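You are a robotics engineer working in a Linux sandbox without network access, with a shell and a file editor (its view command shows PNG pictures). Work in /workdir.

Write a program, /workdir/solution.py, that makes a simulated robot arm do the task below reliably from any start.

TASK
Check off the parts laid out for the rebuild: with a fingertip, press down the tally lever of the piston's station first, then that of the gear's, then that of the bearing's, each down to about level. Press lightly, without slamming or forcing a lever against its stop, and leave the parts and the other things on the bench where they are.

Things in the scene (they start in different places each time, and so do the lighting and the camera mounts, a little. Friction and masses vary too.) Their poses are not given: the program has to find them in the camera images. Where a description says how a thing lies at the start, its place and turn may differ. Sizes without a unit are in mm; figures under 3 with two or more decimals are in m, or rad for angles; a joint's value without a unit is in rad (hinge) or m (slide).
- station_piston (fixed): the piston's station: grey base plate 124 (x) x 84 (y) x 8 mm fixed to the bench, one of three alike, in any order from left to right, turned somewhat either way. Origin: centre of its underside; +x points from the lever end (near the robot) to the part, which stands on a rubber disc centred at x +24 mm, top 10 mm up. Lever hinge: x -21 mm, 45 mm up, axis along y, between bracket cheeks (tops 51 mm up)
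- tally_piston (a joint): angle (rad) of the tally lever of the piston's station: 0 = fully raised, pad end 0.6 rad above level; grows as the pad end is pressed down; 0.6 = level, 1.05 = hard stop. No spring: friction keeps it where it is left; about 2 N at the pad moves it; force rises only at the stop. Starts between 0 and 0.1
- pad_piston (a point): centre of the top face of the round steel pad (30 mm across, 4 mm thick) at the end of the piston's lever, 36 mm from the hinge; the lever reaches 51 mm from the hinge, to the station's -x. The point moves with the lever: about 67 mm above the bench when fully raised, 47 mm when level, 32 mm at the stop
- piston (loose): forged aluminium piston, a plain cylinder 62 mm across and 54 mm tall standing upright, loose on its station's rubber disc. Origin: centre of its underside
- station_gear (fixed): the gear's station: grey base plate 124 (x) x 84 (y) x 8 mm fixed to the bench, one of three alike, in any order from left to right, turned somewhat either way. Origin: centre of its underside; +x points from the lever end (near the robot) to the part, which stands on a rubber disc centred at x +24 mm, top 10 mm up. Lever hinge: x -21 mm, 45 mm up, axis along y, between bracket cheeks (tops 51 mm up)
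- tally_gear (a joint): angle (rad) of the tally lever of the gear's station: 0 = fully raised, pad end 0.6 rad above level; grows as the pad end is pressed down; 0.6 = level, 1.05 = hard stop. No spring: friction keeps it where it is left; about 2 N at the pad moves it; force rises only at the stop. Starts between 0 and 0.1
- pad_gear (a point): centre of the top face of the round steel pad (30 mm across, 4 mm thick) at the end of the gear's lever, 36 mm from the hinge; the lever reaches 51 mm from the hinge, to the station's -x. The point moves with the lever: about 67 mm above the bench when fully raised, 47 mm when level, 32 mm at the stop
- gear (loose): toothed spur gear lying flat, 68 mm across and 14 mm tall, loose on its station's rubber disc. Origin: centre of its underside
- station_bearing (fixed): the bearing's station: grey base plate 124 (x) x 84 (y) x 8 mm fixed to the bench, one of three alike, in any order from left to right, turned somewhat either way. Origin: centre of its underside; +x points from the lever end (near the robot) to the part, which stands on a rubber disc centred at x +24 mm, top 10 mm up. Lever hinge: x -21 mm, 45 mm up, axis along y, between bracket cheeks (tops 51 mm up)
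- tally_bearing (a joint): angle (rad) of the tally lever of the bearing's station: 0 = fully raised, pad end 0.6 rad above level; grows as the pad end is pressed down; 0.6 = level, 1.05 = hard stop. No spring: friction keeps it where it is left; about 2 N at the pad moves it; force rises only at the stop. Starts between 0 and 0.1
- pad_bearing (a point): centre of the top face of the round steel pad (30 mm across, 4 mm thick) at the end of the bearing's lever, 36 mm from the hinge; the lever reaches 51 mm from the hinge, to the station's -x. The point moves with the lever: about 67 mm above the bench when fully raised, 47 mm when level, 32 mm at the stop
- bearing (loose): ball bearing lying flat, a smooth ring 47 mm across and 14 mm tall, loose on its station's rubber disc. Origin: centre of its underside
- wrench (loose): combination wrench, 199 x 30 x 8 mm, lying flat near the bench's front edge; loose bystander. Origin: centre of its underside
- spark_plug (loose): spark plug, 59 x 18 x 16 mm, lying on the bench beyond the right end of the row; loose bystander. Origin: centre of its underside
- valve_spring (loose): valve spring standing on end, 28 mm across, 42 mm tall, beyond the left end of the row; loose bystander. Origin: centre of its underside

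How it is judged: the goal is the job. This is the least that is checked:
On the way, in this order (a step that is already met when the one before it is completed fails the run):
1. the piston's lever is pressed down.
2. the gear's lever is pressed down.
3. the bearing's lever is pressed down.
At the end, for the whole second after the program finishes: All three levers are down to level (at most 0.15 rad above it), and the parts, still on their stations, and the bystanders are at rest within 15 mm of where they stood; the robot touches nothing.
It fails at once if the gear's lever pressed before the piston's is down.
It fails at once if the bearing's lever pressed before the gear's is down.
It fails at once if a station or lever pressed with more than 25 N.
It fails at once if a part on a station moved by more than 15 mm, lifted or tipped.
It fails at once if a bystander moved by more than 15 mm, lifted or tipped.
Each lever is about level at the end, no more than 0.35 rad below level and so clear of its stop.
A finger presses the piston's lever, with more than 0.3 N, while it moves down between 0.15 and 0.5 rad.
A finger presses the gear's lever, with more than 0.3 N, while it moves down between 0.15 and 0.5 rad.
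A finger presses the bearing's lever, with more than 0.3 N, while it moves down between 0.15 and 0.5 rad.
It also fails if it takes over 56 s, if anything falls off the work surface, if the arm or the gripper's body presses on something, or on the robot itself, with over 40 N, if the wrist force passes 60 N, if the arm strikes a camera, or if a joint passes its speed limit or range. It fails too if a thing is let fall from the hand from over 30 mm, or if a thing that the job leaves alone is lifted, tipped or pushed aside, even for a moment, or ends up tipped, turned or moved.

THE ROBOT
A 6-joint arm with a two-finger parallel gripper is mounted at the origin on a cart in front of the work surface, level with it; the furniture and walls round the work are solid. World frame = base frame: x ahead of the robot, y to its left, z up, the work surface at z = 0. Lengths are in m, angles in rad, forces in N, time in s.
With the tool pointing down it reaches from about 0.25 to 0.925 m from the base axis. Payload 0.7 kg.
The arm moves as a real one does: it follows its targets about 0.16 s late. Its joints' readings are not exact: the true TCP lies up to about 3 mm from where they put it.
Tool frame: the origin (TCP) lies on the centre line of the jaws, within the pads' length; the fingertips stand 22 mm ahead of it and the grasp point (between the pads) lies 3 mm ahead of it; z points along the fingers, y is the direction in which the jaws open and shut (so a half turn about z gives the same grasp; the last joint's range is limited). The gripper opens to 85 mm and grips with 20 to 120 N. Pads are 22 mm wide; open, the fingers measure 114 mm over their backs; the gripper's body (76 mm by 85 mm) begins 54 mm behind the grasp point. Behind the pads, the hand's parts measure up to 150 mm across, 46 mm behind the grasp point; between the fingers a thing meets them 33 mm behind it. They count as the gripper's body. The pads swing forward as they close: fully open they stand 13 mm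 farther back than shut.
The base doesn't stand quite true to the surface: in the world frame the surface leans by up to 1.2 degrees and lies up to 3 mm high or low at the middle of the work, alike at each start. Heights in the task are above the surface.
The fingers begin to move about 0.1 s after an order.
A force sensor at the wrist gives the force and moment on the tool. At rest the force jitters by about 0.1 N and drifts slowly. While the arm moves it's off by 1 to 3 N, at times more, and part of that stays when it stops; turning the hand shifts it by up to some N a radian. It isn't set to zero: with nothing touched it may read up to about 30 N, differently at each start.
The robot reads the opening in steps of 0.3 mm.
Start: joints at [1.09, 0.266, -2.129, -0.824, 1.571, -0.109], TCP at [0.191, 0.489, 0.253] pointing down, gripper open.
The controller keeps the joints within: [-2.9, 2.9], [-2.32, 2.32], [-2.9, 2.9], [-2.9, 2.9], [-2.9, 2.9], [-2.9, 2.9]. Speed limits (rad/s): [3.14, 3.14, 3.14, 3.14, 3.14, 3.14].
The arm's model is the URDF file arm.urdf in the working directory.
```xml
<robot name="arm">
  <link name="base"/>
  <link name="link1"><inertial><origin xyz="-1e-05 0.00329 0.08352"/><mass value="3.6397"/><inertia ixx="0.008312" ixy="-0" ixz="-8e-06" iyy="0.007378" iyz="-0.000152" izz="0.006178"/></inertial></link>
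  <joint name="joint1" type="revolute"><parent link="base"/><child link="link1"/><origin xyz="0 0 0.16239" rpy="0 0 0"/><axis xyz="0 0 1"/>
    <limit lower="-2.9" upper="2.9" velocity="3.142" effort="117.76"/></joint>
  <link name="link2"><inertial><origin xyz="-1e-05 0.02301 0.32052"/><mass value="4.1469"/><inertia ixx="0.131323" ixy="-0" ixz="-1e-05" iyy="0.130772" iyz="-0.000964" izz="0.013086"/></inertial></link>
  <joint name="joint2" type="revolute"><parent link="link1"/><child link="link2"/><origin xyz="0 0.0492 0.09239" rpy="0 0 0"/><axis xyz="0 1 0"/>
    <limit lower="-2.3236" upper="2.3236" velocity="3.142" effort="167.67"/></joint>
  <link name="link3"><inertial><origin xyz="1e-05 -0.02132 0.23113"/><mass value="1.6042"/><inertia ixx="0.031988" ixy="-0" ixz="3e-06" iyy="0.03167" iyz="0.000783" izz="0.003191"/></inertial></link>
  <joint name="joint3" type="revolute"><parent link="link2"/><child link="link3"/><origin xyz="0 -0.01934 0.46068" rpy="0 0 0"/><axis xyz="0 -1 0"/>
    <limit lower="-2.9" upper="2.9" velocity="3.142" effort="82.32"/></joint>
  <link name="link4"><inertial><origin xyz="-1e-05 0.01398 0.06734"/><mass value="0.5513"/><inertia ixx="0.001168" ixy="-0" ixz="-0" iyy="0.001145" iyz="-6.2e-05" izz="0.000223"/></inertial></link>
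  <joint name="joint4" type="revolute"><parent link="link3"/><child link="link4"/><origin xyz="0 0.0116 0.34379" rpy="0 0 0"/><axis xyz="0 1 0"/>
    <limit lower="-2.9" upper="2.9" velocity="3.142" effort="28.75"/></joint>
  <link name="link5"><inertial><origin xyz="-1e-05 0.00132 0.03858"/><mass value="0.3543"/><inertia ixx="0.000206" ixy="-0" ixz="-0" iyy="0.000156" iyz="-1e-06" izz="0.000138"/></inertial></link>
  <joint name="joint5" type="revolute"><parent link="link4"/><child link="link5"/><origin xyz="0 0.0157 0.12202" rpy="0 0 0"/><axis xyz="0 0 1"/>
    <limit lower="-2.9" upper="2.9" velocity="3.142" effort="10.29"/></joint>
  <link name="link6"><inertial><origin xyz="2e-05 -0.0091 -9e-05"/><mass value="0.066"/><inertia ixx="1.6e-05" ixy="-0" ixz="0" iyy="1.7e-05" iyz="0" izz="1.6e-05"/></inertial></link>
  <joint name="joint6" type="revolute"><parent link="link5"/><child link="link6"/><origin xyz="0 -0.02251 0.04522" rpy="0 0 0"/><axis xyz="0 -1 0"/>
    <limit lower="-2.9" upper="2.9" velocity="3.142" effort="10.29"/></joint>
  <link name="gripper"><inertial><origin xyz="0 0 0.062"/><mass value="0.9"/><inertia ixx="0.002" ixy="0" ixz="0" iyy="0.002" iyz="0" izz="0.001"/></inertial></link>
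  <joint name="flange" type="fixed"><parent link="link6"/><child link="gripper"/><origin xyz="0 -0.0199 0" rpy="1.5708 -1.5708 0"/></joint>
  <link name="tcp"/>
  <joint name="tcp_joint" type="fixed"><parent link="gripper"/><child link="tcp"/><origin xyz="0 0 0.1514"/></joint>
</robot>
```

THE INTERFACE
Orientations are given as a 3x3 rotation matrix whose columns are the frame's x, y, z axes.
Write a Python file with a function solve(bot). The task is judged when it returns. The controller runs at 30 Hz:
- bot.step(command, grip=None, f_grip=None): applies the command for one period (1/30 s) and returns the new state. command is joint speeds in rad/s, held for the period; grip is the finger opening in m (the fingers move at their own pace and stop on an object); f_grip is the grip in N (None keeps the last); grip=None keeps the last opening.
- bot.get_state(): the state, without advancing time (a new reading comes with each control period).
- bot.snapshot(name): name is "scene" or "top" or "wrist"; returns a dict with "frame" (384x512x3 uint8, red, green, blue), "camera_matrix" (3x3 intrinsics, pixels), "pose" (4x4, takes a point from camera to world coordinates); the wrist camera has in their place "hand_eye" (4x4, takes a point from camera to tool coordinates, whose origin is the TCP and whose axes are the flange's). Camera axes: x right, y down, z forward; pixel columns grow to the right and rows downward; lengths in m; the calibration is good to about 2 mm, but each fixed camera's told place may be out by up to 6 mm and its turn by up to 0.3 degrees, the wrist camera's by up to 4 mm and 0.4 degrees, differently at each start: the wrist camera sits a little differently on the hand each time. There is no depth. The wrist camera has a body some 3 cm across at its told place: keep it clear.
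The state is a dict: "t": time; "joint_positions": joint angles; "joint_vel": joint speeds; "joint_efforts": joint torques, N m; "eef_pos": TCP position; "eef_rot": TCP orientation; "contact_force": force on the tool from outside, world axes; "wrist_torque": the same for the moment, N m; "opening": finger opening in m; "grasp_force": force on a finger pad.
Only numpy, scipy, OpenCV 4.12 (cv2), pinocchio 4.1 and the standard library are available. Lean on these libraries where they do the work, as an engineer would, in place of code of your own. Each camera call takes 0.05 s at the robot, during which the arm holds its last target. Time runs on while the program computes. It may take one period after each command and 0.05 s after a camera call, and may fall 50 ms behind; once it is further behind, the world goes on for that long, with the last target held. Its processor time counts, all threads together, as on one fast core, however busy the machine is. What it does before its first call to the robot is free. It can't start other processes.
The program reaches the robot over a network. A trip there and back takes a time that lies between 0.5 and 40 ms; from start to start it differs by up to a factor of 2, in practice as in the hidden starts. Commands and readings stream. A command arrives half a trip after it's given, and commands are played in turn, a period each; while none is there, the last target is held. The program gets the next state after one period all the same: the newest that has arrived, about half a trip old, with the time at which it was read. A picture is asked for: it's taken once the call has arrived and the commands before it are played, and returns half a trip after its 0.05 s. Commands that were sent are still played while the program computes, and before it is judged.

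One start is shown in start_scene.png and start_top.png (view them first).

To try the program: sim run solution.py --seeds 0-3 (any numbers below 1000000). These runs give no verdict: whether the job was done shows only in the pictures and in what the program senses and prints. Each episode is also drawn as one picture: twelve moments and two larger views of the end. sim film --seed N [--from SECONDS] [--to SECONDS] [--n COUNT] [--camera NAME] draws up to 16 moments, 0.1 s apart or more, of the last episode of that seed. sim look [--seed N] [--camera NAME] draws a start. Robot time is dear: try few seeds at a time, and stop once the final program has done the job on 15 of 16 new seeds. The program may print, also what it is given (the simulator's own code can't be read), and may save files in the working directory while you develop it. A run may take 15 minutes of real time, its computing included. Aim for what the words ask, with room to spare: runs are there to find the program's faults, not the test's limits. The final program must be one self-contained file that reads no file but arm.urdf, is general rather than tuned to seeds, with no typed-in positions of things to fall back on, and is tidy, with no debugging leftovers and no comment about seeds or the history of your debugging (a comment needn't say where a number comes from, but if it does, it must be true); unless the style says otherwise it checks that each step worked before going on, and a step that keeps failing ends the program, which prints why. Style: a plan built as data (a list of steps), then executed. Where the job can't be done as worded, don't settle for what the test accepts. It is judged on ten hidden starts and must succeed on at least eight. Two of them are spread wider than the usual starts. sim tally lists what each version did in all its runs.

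View /workdir/start_scene.png

View /workdir/start_top.png

```bash
cd /workdir; ls -la; sim --help; sim run --help; sim look --help; nproc; python -V
```

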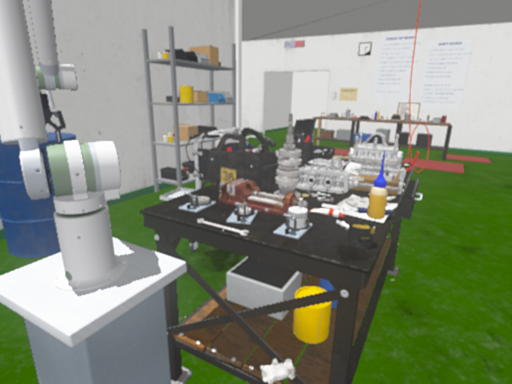

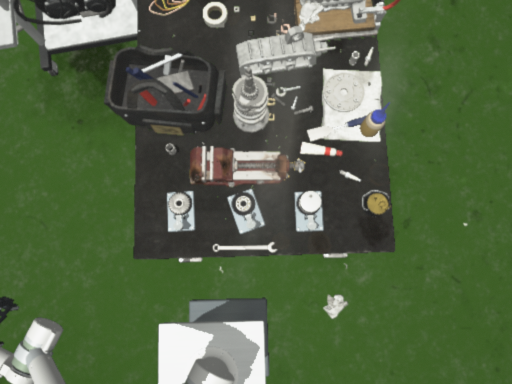

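```text
total 516
drwxr-xr-x  3 agent agent   4096 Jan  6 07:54 .
drwxr-xr-x 23 root  root    4096 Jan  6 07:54 ..
-rw-r--r--  1 agent agent   3029 Jan  1  1970 arm.urdf
drwxr-xr-x  2 agent agent   4096 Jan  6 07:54 pics
-rw-r--r--  1 agent agent 250592 Jan  1  1970 start_scene.png
-rw-r--r--  1 agent agent 256460 Jan  1  1970 start_top.png
usage: sim [-h] {run,look,film,tally} ...

positional arguments:
  {run,look,film,tally}

options:
  -h, --help            show this help message and exit
usage: sim run [-h] [--seeds SEEDS] [--film] program

positional arguments:
  program

options:
  -h, --help     show this help message and exit
  --seeds SEEDS
  --film
usage: sim look [-h] [--seed SEED] [--camera CAMERA]

options:
  -h, --help       show this help message and exit
  --seed SEED
  --camera CAMERA
4
Python 3.13.15
```

```bash
cd /workdir; ls pics; for s in 1 2 3 4 5 6; do sim look --seed $s --camera top; done; sim look --seed 1 --camera wrist; ls pics
cat > probe.py <<'E'
import numpy as np, pickle
def solve(bot):
    s=bot.get_state(); print(s)
    for n in ['top','scene','wrist']:
        d=bot.snapshot(n)
        print(n,{k:v for k,v in d.items() if k!='frame'})
E
sim run probe.py --seeds 0
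```

```text
picture: /workdir/pics/look_1.png
picture: /workdir/pics/look_2.png
picture: /workdir/pics/look_3.png
picture: /workdir/pics/look_4.png
picture: /workdir/pics/look_5.png
picture: /workdir/pics/look_6.png
picture: /workdir/pics/look_7.png
look_1.png
look_2.png
look_3.png
look_4.png
look_5.png
look_6.png
look_7.png
seed 0: ran (1.45 s)
  peaks (forces smoothed over 0.04 s; joint_speed as a share of its limit): {'wrist_N': 0.02, 'joint_speed': 0.0}
  printed:
    {'t': 0.0, 'joint_positions': array([ 1.089874  ,  0.26619541, -2.12900905, -0.8231251 ,  1.57080128,
           -0.10917303]), 'joint_vel': array([ 0.00055475, -0.00028836, -0.00126536, -0.0007062 , -0.00080806,
           -0.0001307 ]), 'joint_efforts': array([-6.07462591e-02, -1.68275208e+01,  1.12710770e+01, -2.51258705e+00,
           -3.28605426e-03,  1.58130670e-03]), 'eef_pos': array([0.1906179 , 0.48888509, 0.25281778]), 'eef_rot': array([[ 3.63245412e-01,  9.31693304e-01, -5.97914652e-04],
           [ 9.31692624e-01, -3.63245875e-01, -1.13519847e-03],
           [-1.27484684e-03, -1.44717036e-04, -9.99999177e-01]]), 'contact_force': array([ 2.55134574,  4.89719007, -8.20237869]), 'wrist_torque': array([ 0.11933271, -0.15194695, -0.05231275]), 'grasp_force': 0.0, 'opening': 0.08528}
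    top {'camera_matrix': array([[444.94851863,   0.        , 248.74216097],
           [  0.        , 444.94851863, 188.84168648],
           [  0.        ,   0.        ,   1.        ]]), 'pose': array([[ 0.00259628, -0.98514218,  0.17172113,  0.34287101],
           [-0.99998242, -0.00164209,  0.00569841, -0.14097484],
           [-0.00533176, -0.17173291, -0.98512912,  1.36462433],
           [ 0.        ,  0.        ,  0.        ,  1.        ]])}
    scene {'camera_matrix': array([[315.16295549,   0.        , 262.25171022],
           [  0.        , 315.16295549, 192.03414753],
           [  0.        ,   0.        ,   1.        ]]), 'pose': array([[ 0.45902814, -0.27628434,  0.84436966, -0.3942656 ],
           [-0.88757665, -0.10117002,  0.44941331, -0.66581548],
           [-0.03874097, -0.95573615, -0.29166341,  0.39157874],
           [ 0.        ,  0.        ,  0.        ,  1.        ]])}
    wrist {'camera_matrix': array([[279.46682692,   0.        , 254.1269015 ],
           [  0.        , 279.46682692, 192.98577213],
           [  0.        ,   0.        ,   1.        ]]), 'hand_eye': array([[-8.79958156e-05, -9.60272856e-01, -2.79062778e-01,
             7.08667474e-02],
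           [ 9.99999941e-01, -1.77117226e-04,  2.94145476e-04,
            -1.25149549e-02],
           [-3.31886742e-04, -2.79062736e-01,  9.60272815e-01,
            -1.20720510e-01],
           [ 0.00000000e+00,  0.00000000e+00,  0.00000000e+00,
             1.00000000e+00]])}
1 run
```

```bash
cd /workdir; python -c "
import cv2,numpy as np
ims=[cv2.imread(f'pics/look_{i}.png') for i in range(1,8)]
print([i.shape for i in ims])
cv2.imwrite('m.png',np.vstack([np.hstack(ims[:3]),np.hstack(ims[3:6])]))
"; ls pics
```

View /workdir/m.png

View /workdir/pics/look_7.png

```text
[(384, 512, 3), (384, 512, 3), (384, 512, 3), (384, 512, 3), (384, 512, 3), (384, 512, 3), (384, 512, 3)]
look_1.png
look_2.png
look_3.png
look_4.png
look_5.png
look_6.png
look_7.png
```

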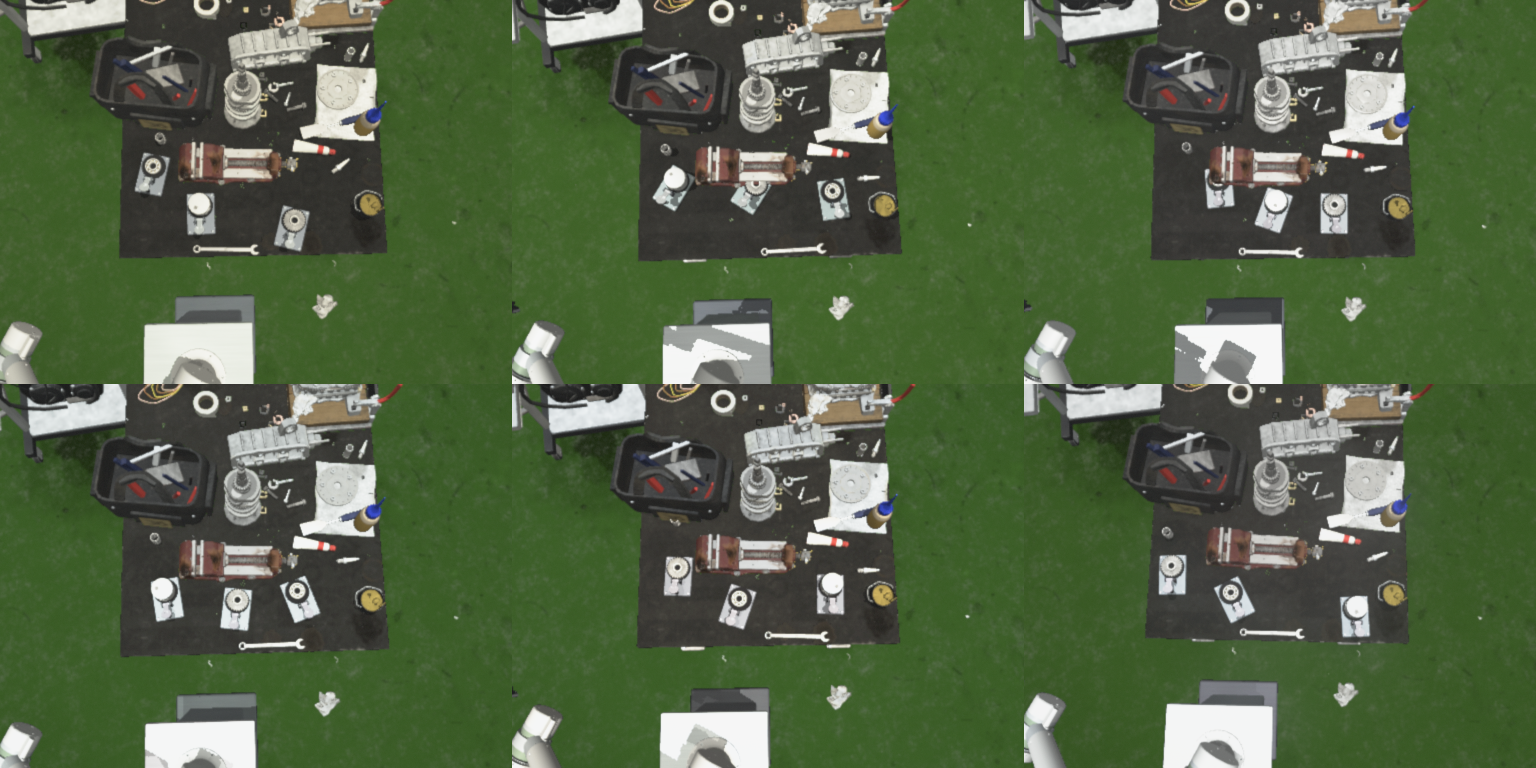

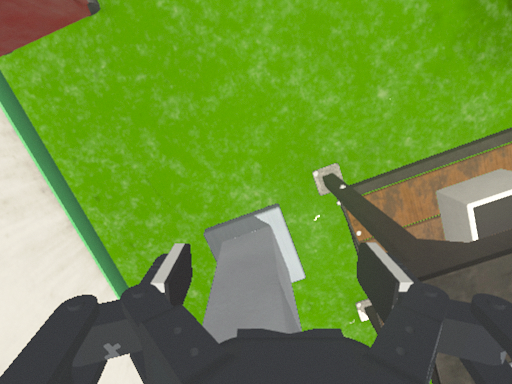

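```bash
cd /workdir; mkdir -p data; cat > probe.py <<'E'
import numpy as np, pickle, pinocchio as pin, time
DT=1/30
M=pin.buildModelFromUrdf('arm.urdf'); D=M.createData(); F=M.getFrameId('tcp')
def down(yaw,tilt=0):
    return pin.rpy.rpyToMatrix(0,0,yaw)@pin.rpy.rpyToMatrix(0,tilt,0)@np.diag([1.,-1,-1])
def ik(p,R,q):
    q=q.copy()
    for _ in range(100):
        pin.framesForwardKinematics(M,D,q); T=D.oMf[F]
        e=np.r_[p-T.translation,pin.log3(R@T.rotation.T)]
        if np.linalg.norm(e)<1e-6: break
        J=pin.computeFrameJacobian(M,D,q,F,pin.LOCAL_WORLD_ALIGNED)
        d=np.linalg.solve(J.T@J+1e-6*np.eye(6),J.T@e); q+=d*min(1,.3/abs(d).max())
    return q
def solve(bot):
    s=bot.get_state(); q=s['joint_positions'].copy(); out=[]; log=[]
    for n in ['top','scene']: out.append((n,bot.snapshot(n),s))
    def go(p,R):
        nonlocal q
        g=ik(np.array(p),R,q); n=int(max(.9,abs(g-q).max()/0.7)*30); q0=q.copy()
        for i in range(1,n+16):
            u=min(1,i/n); t=q0+(g-q0)*(10*u**3-15*u**4+6*u**5)
            s=bot.step((t-q)/DT,grip=0.); q=t; log.append((q.copy(),s))
        out.append(('wrist',bot.snapshot('wrist'),bot.get_state()))
        print(np.round(s['eef_pos'],4),np.round(s['joint_positions']-q,4))
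    go([.42,.1,.33],down(0))
    go([.46,-.1,.36],down(0))
    for y in [-.32,-.2,-.1,0,.11]: go([.46,y,.2],down(0))
    for y in [.11,-.1,-.3]: go([.42,y,.17],down(0,-.3))
    pickle.dump((out,log),open(f'data/p{int(time.time()*10)}.pkl','wb'))
E
sim run probe.py --seeds 2-3; ls data pics
```

```text
seed 2: ran (16.74 s)
  peaks (forces smoothed over 0.04 s; joint_speed as a share of its limit): {'wrist_N': 1.68, 'joint_speed': 0.41}
  printed:
    [0.4203 0.1004 0.3305] [ 0.0009 -0.0001  0.0009 -0.0005  0.     -0.0001]
    [ 0.4599 -0.0995  0.3604] [ 0.0009 -0.0011 -0.0003 -0.0003  0.      0.0001]
    [ 0.461  -0.3198  0.2014] [ 0.0013 -0.0017  0.0013 -0.      0.     -0.    ]
    [ 0.4602 -0.2005  0.2004] [-0.0006 -0.0002  0.0005 -0.0004 -0.     -0.0001]
    [ 0.4603 -0.1004  0.2004] [-0.0006 -0.0003  0.0005 -0.0004  0.     -0.    ]
    [ 4.603e-01 -3.000e-04  2.005e-01] [-0.0006 -0.0005  0.0004 -0.0004 -0.      0.    ]
    [0.4603 0.1097 0.2005] [-0.0007 -0.0008  0.0001 -0.0007 -0.     -0.0001]
    [0.4206 0.1101 0.1705] [-0.     -0.0008  0.0011  0.      0.0002 -0.0001]
    [ 0.4205 -0.0995  0.1703] [ 0.0016  0.0001  0.0005 -0.0011 -0.0002  0.0003]
    [ 0.4203 -0.2996  0.1703] [ 0.0009 -0.0005 -0.0002 -0.0004  0.     -0.    ]
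seed 3: ran (16.74 s)
  peaks (forces smoothed over 0.04 s; joint_speed as a share of its limit): {'wrist_N': 1.69, 'joint_speed': 0.41}
  printed:
    [0.4204 0.1005 0.3305] [ 0.0009 -0.0001  0.0009 -0.0005  0.     -0.0001]
    [ 0.46   -0.0995  0.3605] [ 0.001  -0.0011 -0.0003 -0.0004  0.      0.0002]
    [ 0.461  -0.3198  0.2014] [ 0.0013 -0.0017  0.0013  0.      0.      0.    ]
    [ 0.4602 -0.2004  0.2004] [-0.0005 -0.0003  0.0006 -0.0004  0.      0.    ]
    [ 0.4603 -0.1004  0.2004] [-0.0005 -0.0003  0.0005 -0.0004  0.      0.    ]
    [ 4.604e-01 -4.000e-04  2.005e-01] [-0.0006 -0.0005  0.0005 -0.0004 -0.0002 -0.    ]
    [0.4603 0.1097 0.2005] [-0.0006 -0.0007  0.0001 -0.0007 -0.0002  0.    ]
    [0.4206 0.1101 0.1706] [-0.0001 -0.0008  0.0012  0.0001  0.     -0.    ]
    [ 0.4205 -0.0995  0.1703] [ 0.0018  0.0001  0.0004 -0.001  -0.0003  0.0003]
    [ 0.4203 -0.2996  0.1703] [ 0.001  -0.0005 -0.0002 -0.0004 -0.0001  0.    ]
seed 2 drawn, picture: /workdir/pics/film_3_2.png
seed 3 drawn, picture: /workdir/pics/film_3_3.png
2 run
data:
p17992222138.pkl
p17992222140.pkl

pics:
film_3_2.png
film_3_3.png
look_1.png
look_2.png
look_3.png
look_4.png
look_5.png
look_6.png
look_7.png
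```

```bash
cd /workdir; python -c "
import cv2,numpy as np,pickle,glob
for k,f in enumerate(sorted(glob.glob('data/p*.pkl'))):
    o,l=pickle.load(open(f,'rb'))
    ims=[x[1]['frame'][...,::-1] for x in o]
    cv2.imwrite(f'm{k}.png',np.vstack([np.hstack(ims[i:i+3]) for i in range(0,12,3)]))
"
```

View /workdir/m0.png

View /workdir/m1.png

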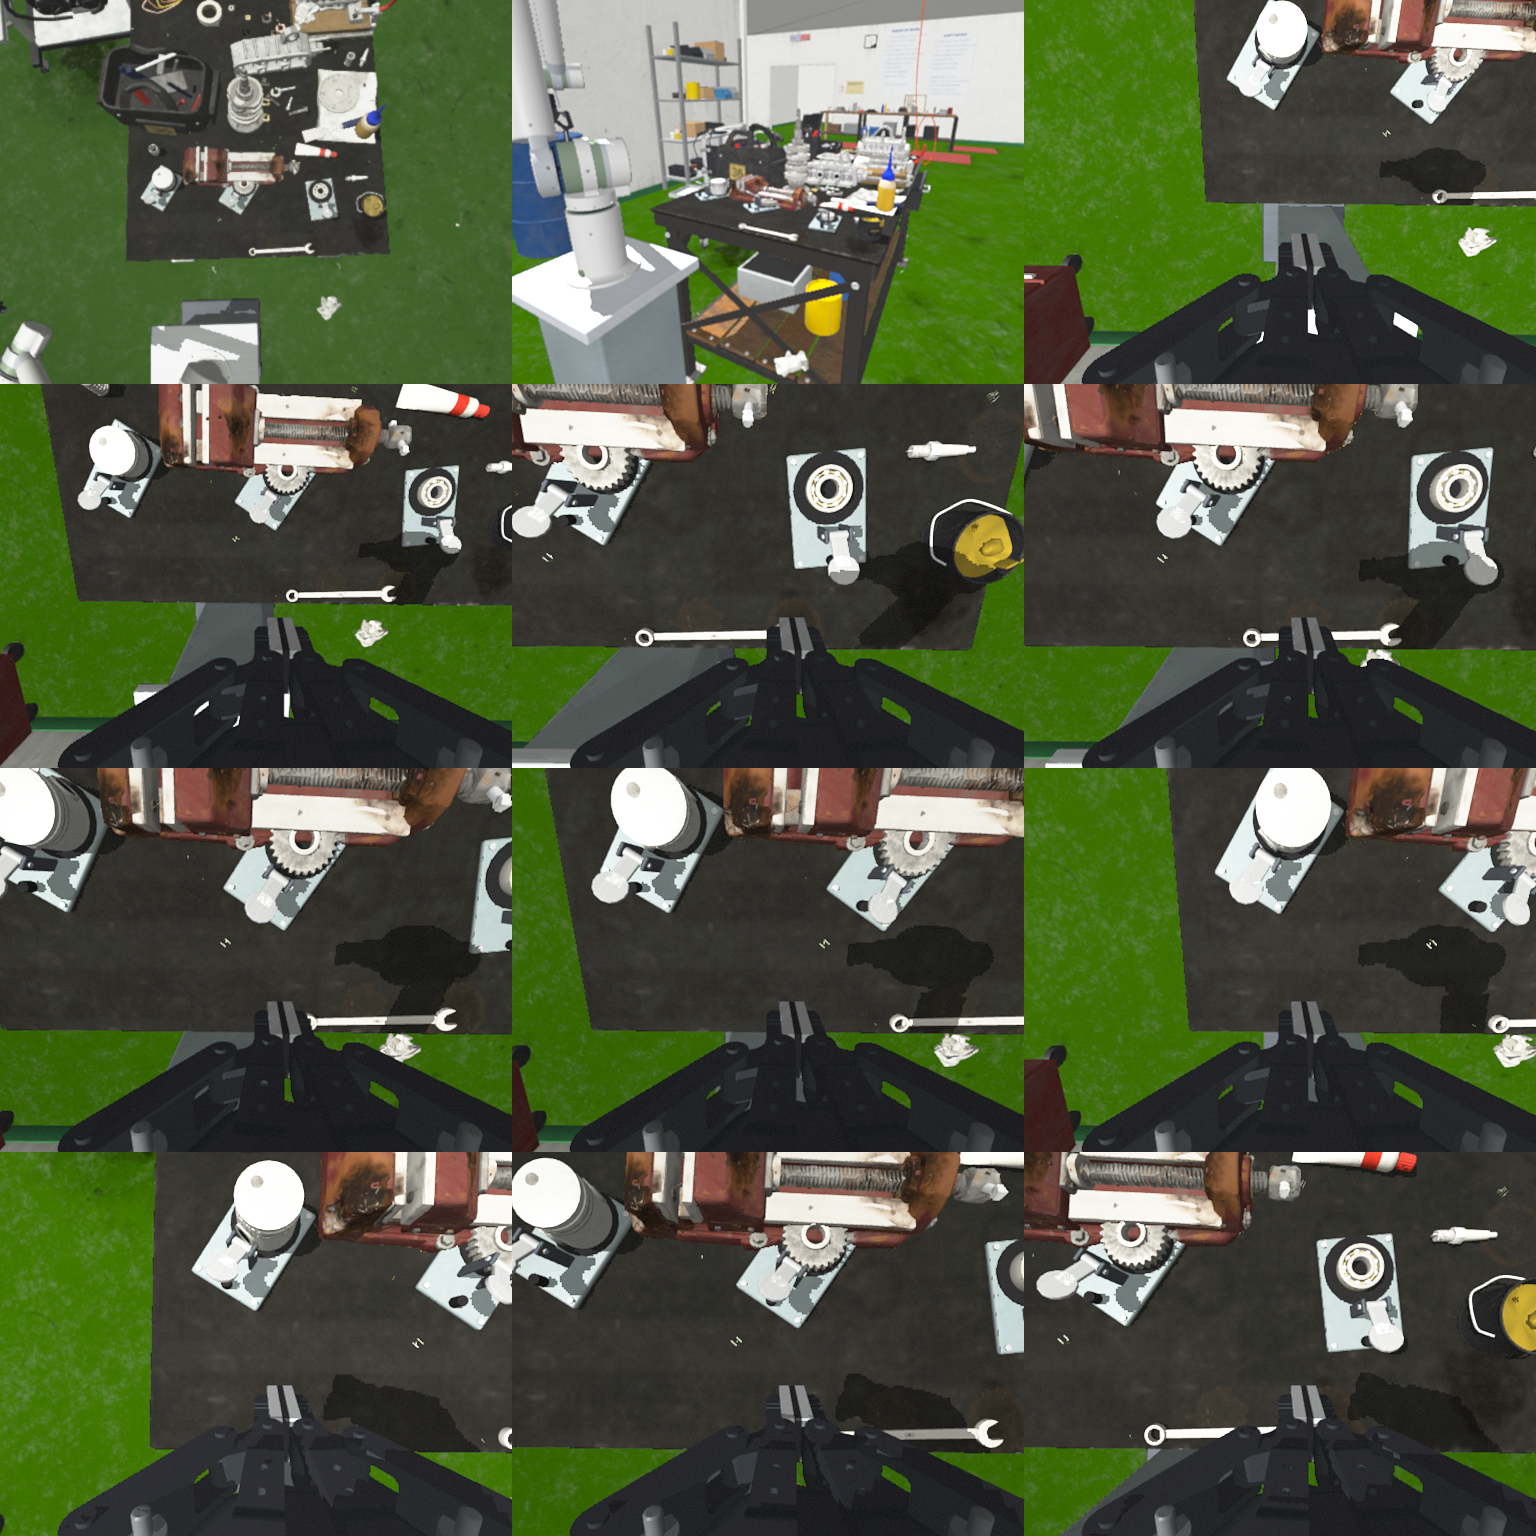

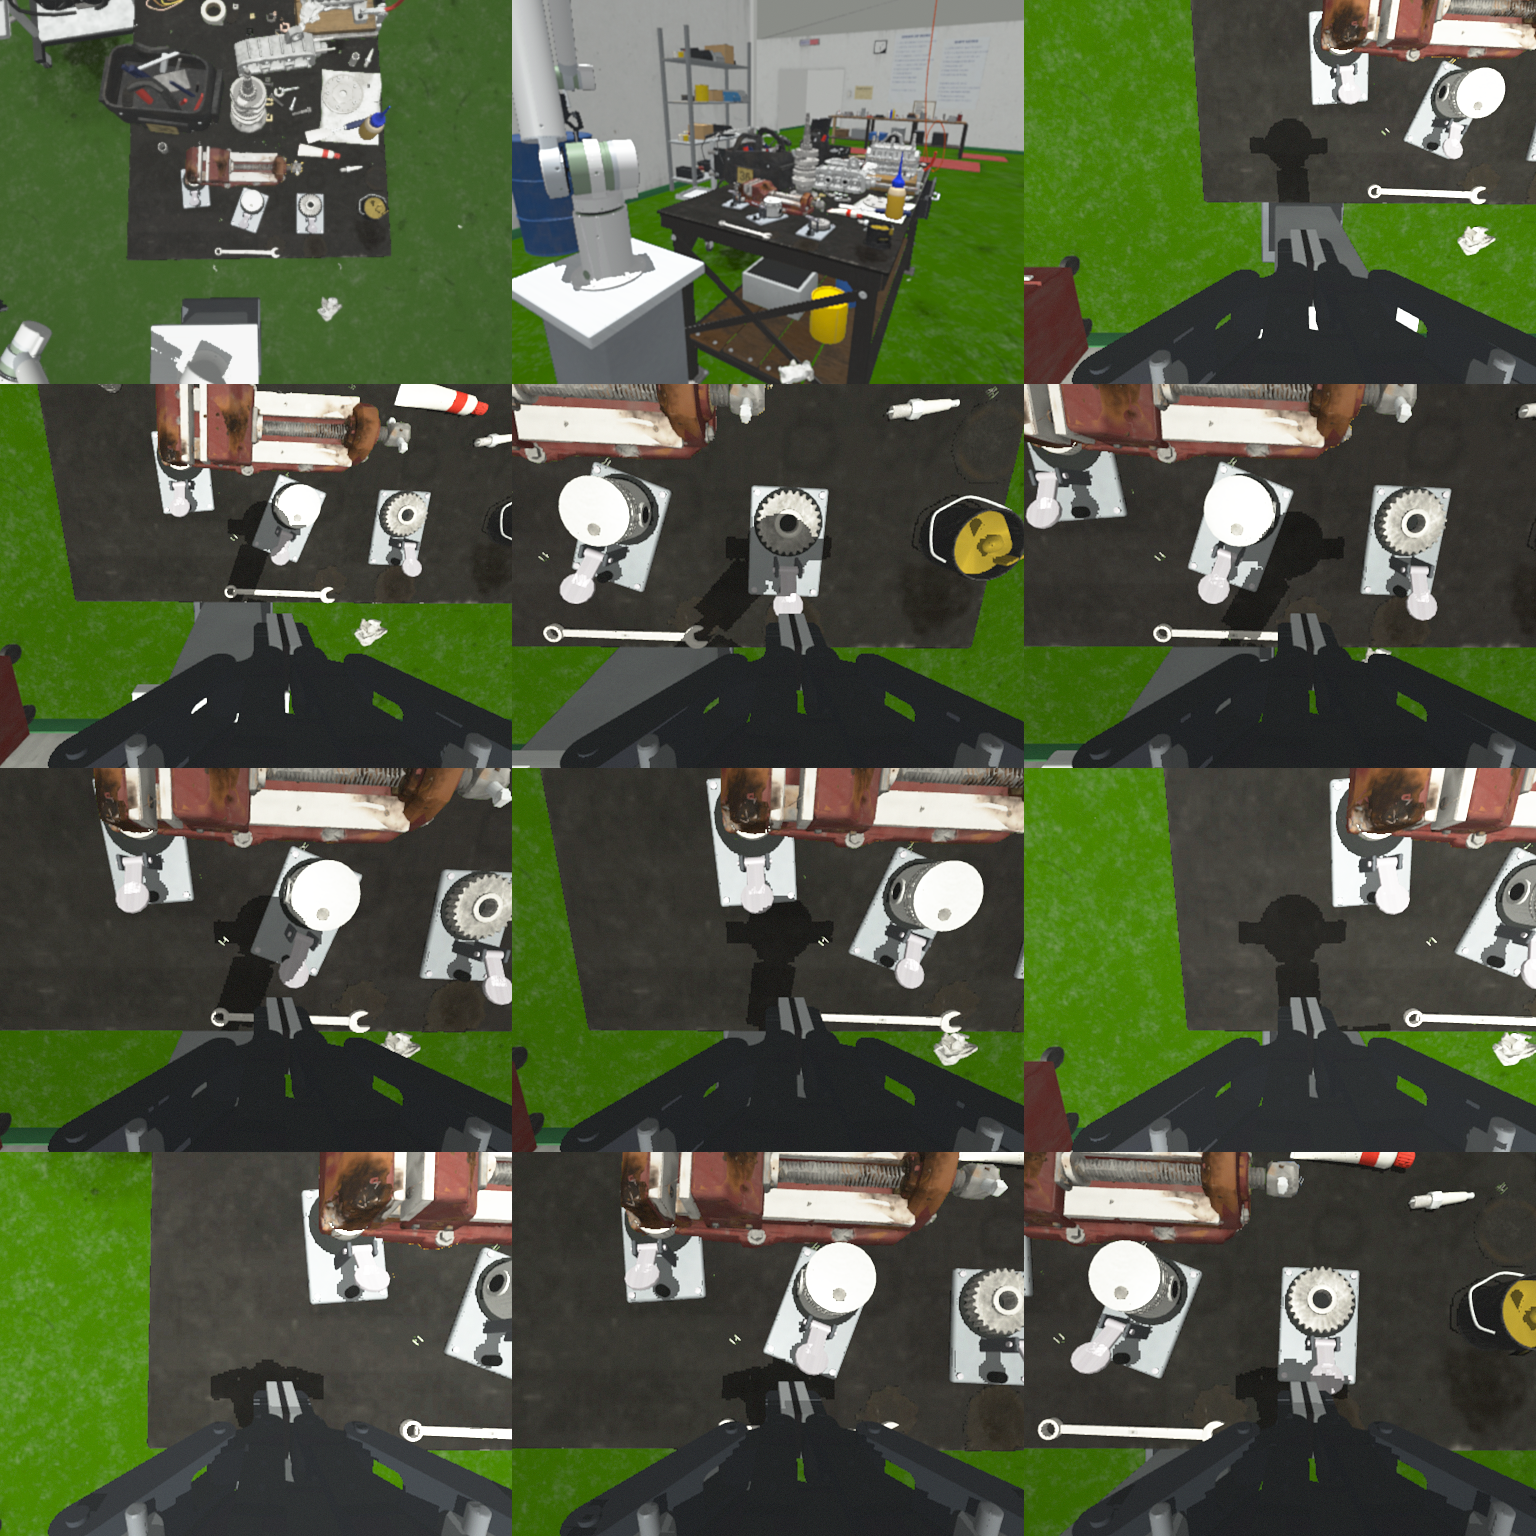

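```bash
cd /workdir; for s in $(seq 10 49); do p=$(sim look --seed $s --camera top | awk '{print $2}'); cp $p data/top_$s.png; done; python -c "
import cv2,numpy as np,pickle,glob
ims=[cv2.putText(cv2.imread(f'data/top_{s}.png')[125:275,105:410].copy(),str(s),(2,145),0,.5,(0,255,255)) for s in range(10,50)]
cv2.imwrite('m.png',np.vstack([np.hstack(ims[i:i+5]) for i in range(0,40,5)]))
fs=sorted(glob.glob('data/p*.pkl'))
a=pickle.load(open(fs[0],'rb'))[0];b=pickle.load(open(fs[1],'rb'))[0]
def c(o,i,x,y): return cv2.resize(o[i][1]['frame'][y:y+170,x:x+170,::-1],None,fx=3,fy=3,interpolation=cv2.INTER_CUBIC)
cv2.imwrite('m0.png',np.vstack([np.hstack([c(a,4,240,50),c(a,6,200,20),c(a,7,50,0)]),np.hstack([c(b,4,200,80),c(b,7,160,0),c(b,6,220,70)]),np.hstack([c(a,11,0,50),c(b,11,40,70),c(b,9,260,20)])]))
"
```

View /workdir/m.png

View /workdir/m0.png

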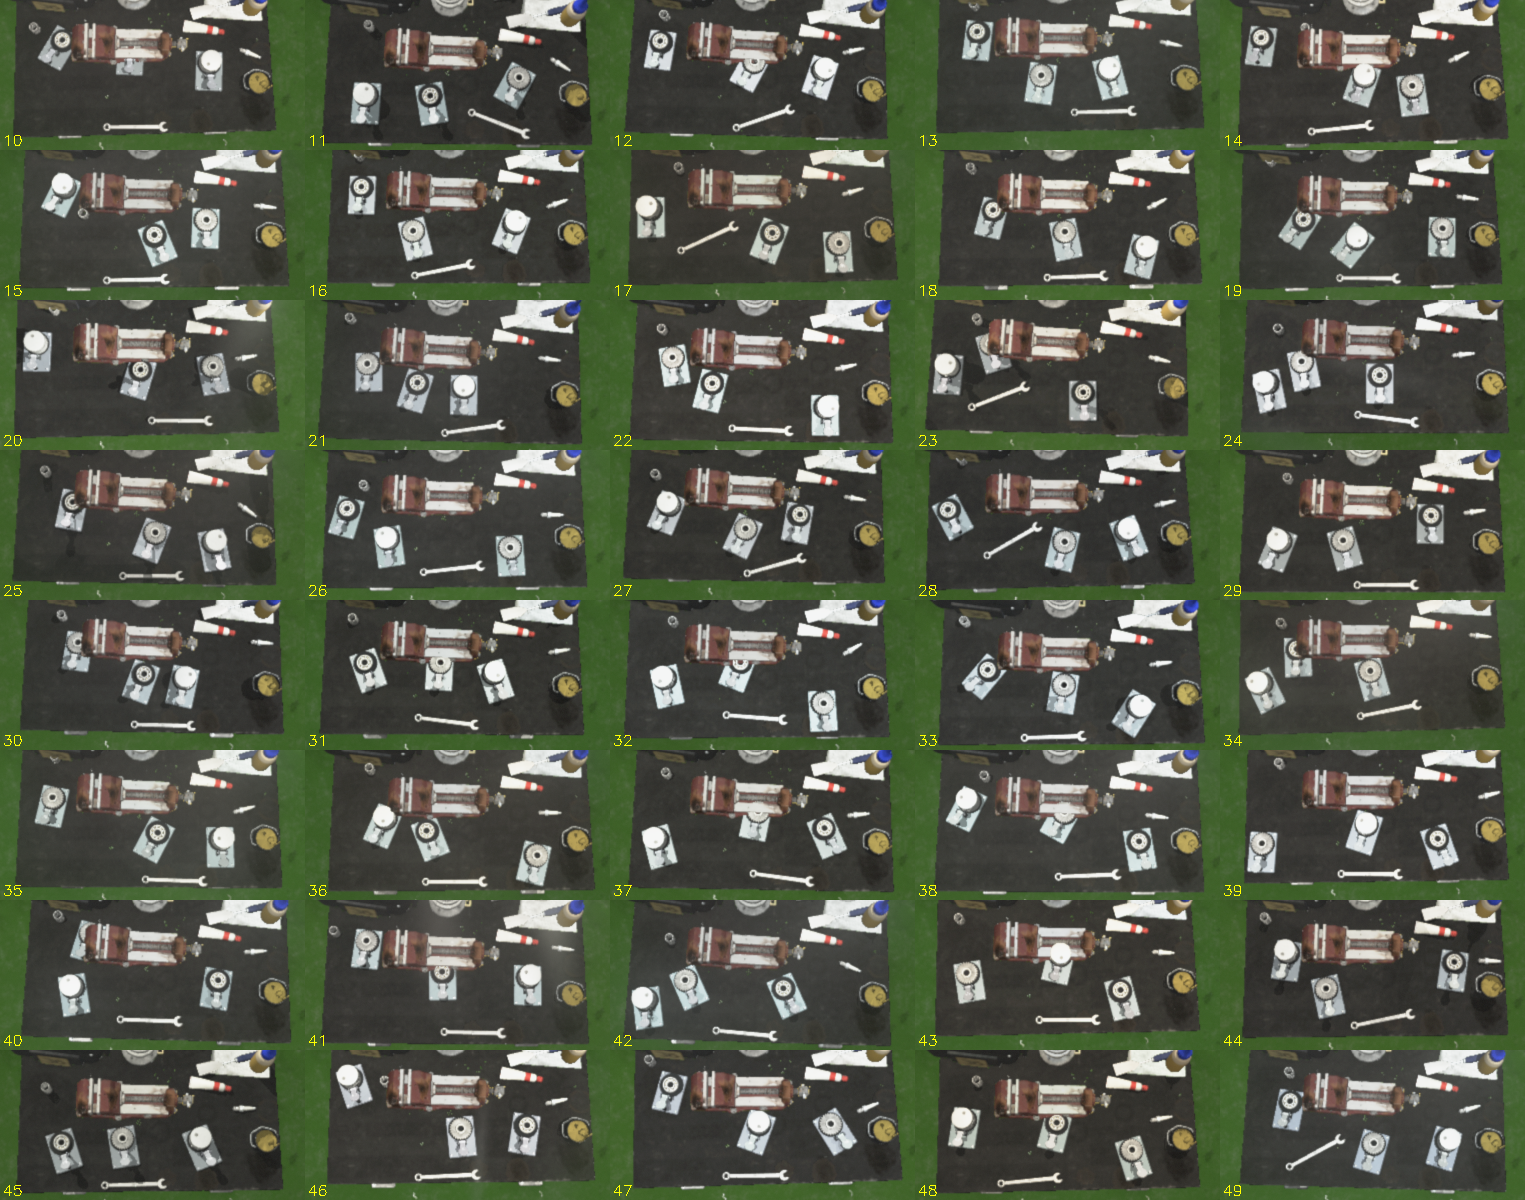

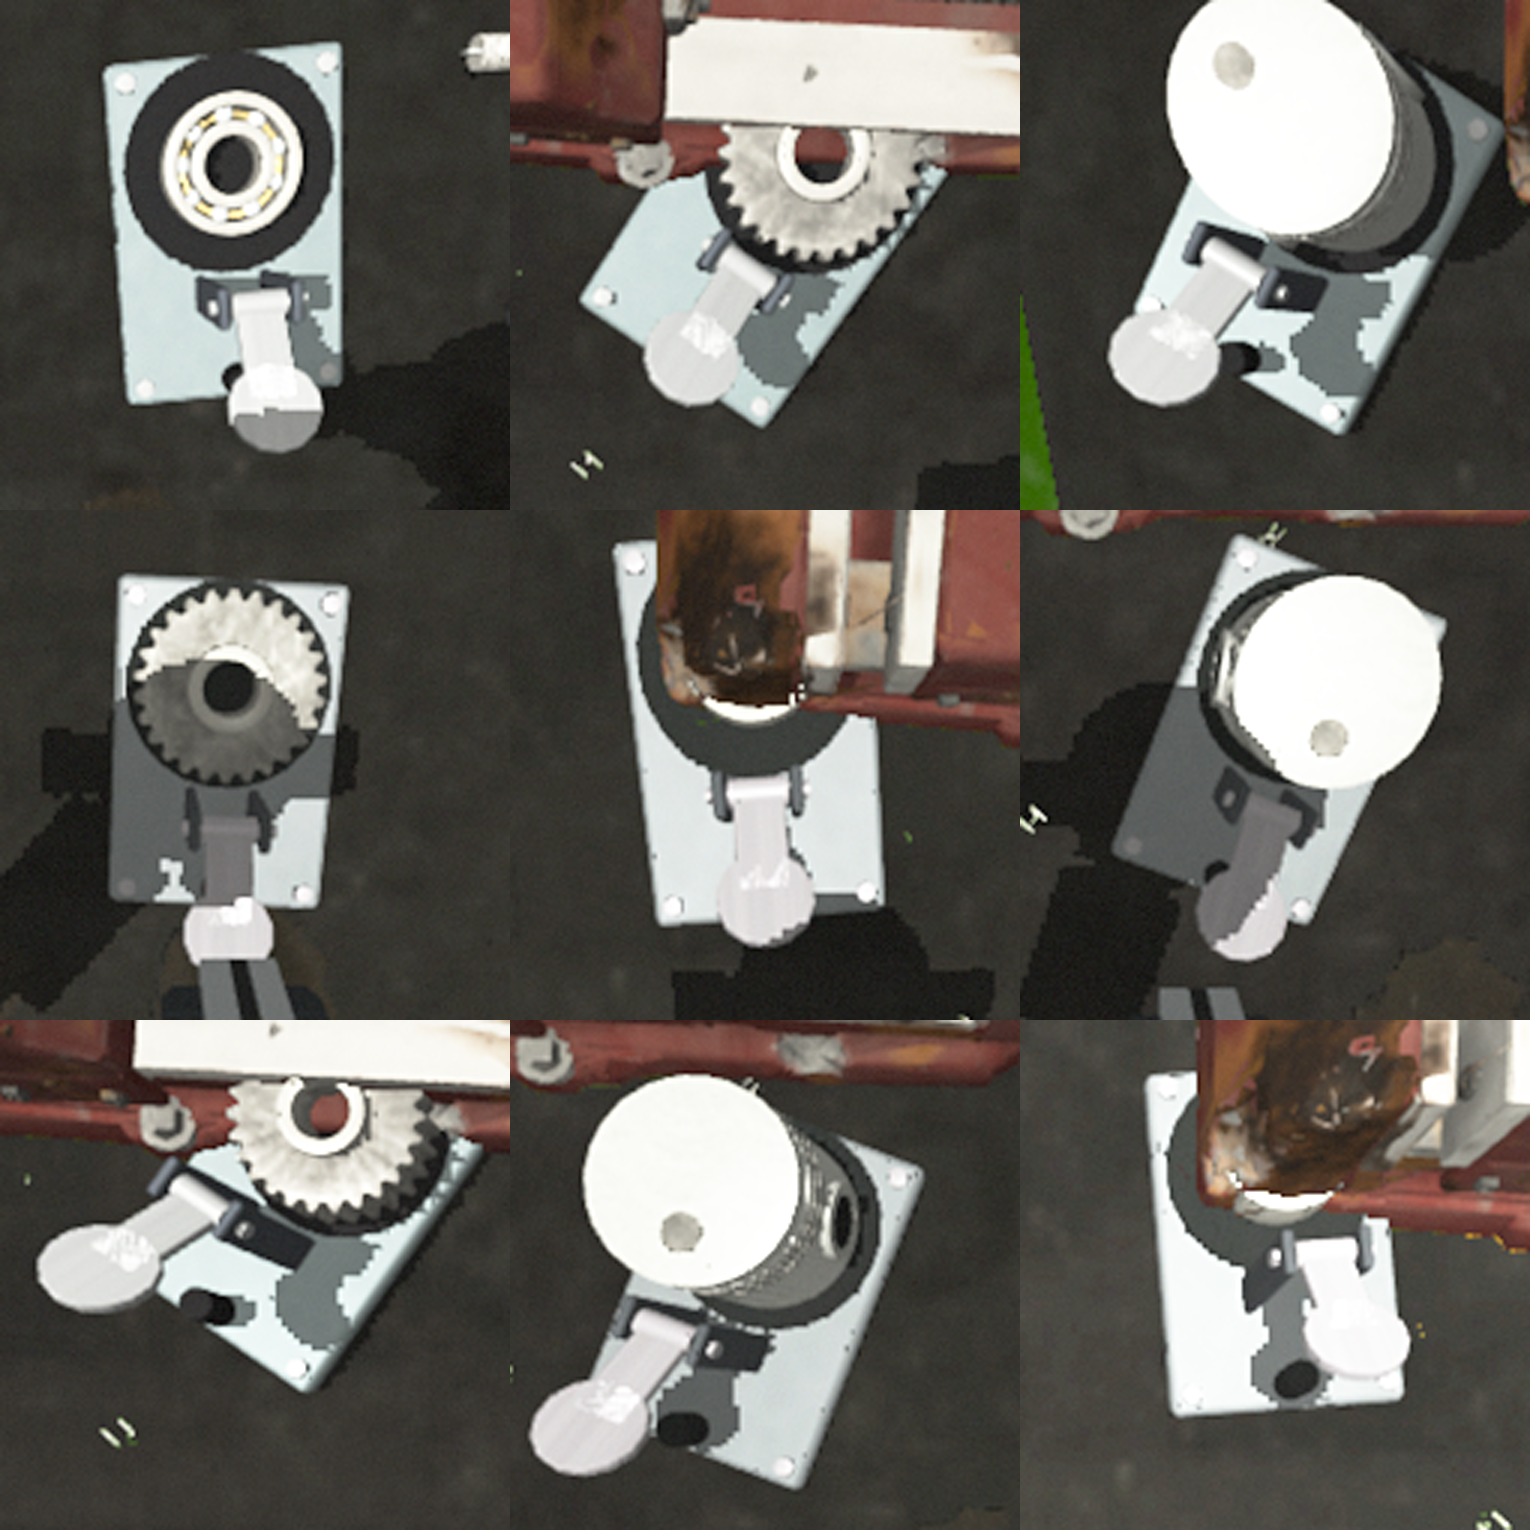

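```bash
cd /workdir; python - <<'E'
s=open('probe.py').read()
a=s.index("    go([.42,.1,.33]"); b=s.index("    pickle.dump")
s=s[:a]+"    for y in [.2,.02,-.16,-.34]: go([.43,y,.29],down(0,-.22))\n"+s[b:]
s=s.replace("data/p{","data/s{").replace("        print(np.round(s['eef_pos'],4),np.round(s['joint_positions']-q,4))\n","")
open('probe.py','w').write(s)
E
for s in 10 40 23 17; do sim run probe.py --seeds $s | head -2; mv data/s1*.pkl data/v_$s.pkl; done
python -c "
import cv2,numpy as np,pickle,glob
R=[]
for s in [10,40,23,17]:
    o,l=pickle.load(open(f'data/v_{s}.pkl','rb'))
    R.append(np.hstack([x[1]['frame'][:270,:,::-1] for x in o[2:]]))
cv2.imwrite('m.png',np.vstack(R))
"
```

View /workdir/m.png

```text
seed 10: ran (7.5 s, 0.16 s of it while the program computed)
  peaks (forces smoothed over 0.04 s; joint_speed as a share of its limit): {'wrist_N': 1.77, 'joint_speed': 0.41}
seed 40: ran (7.34 s)
  peaks (forces smoothed over 0.04 s; joint_speed as a share of its limit): {'wrist_N': 1.77, 'joint_speed': 0.41}
seed 23: ran (7.33 s)
  peaks (forces smoothed over 0.04 s; joint_speed as a share of its limit): {'wrist_N': 1.77, 'joint_speed': 0.41}
seed 17: ran (7.47 s, 0.13 s of it while the program computed)
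  peaks (forces smoothed over 0.04 s; joint_speed as a share of its limit): {'wrist_N': 1.77, 'joint_speed': 0.41}
```

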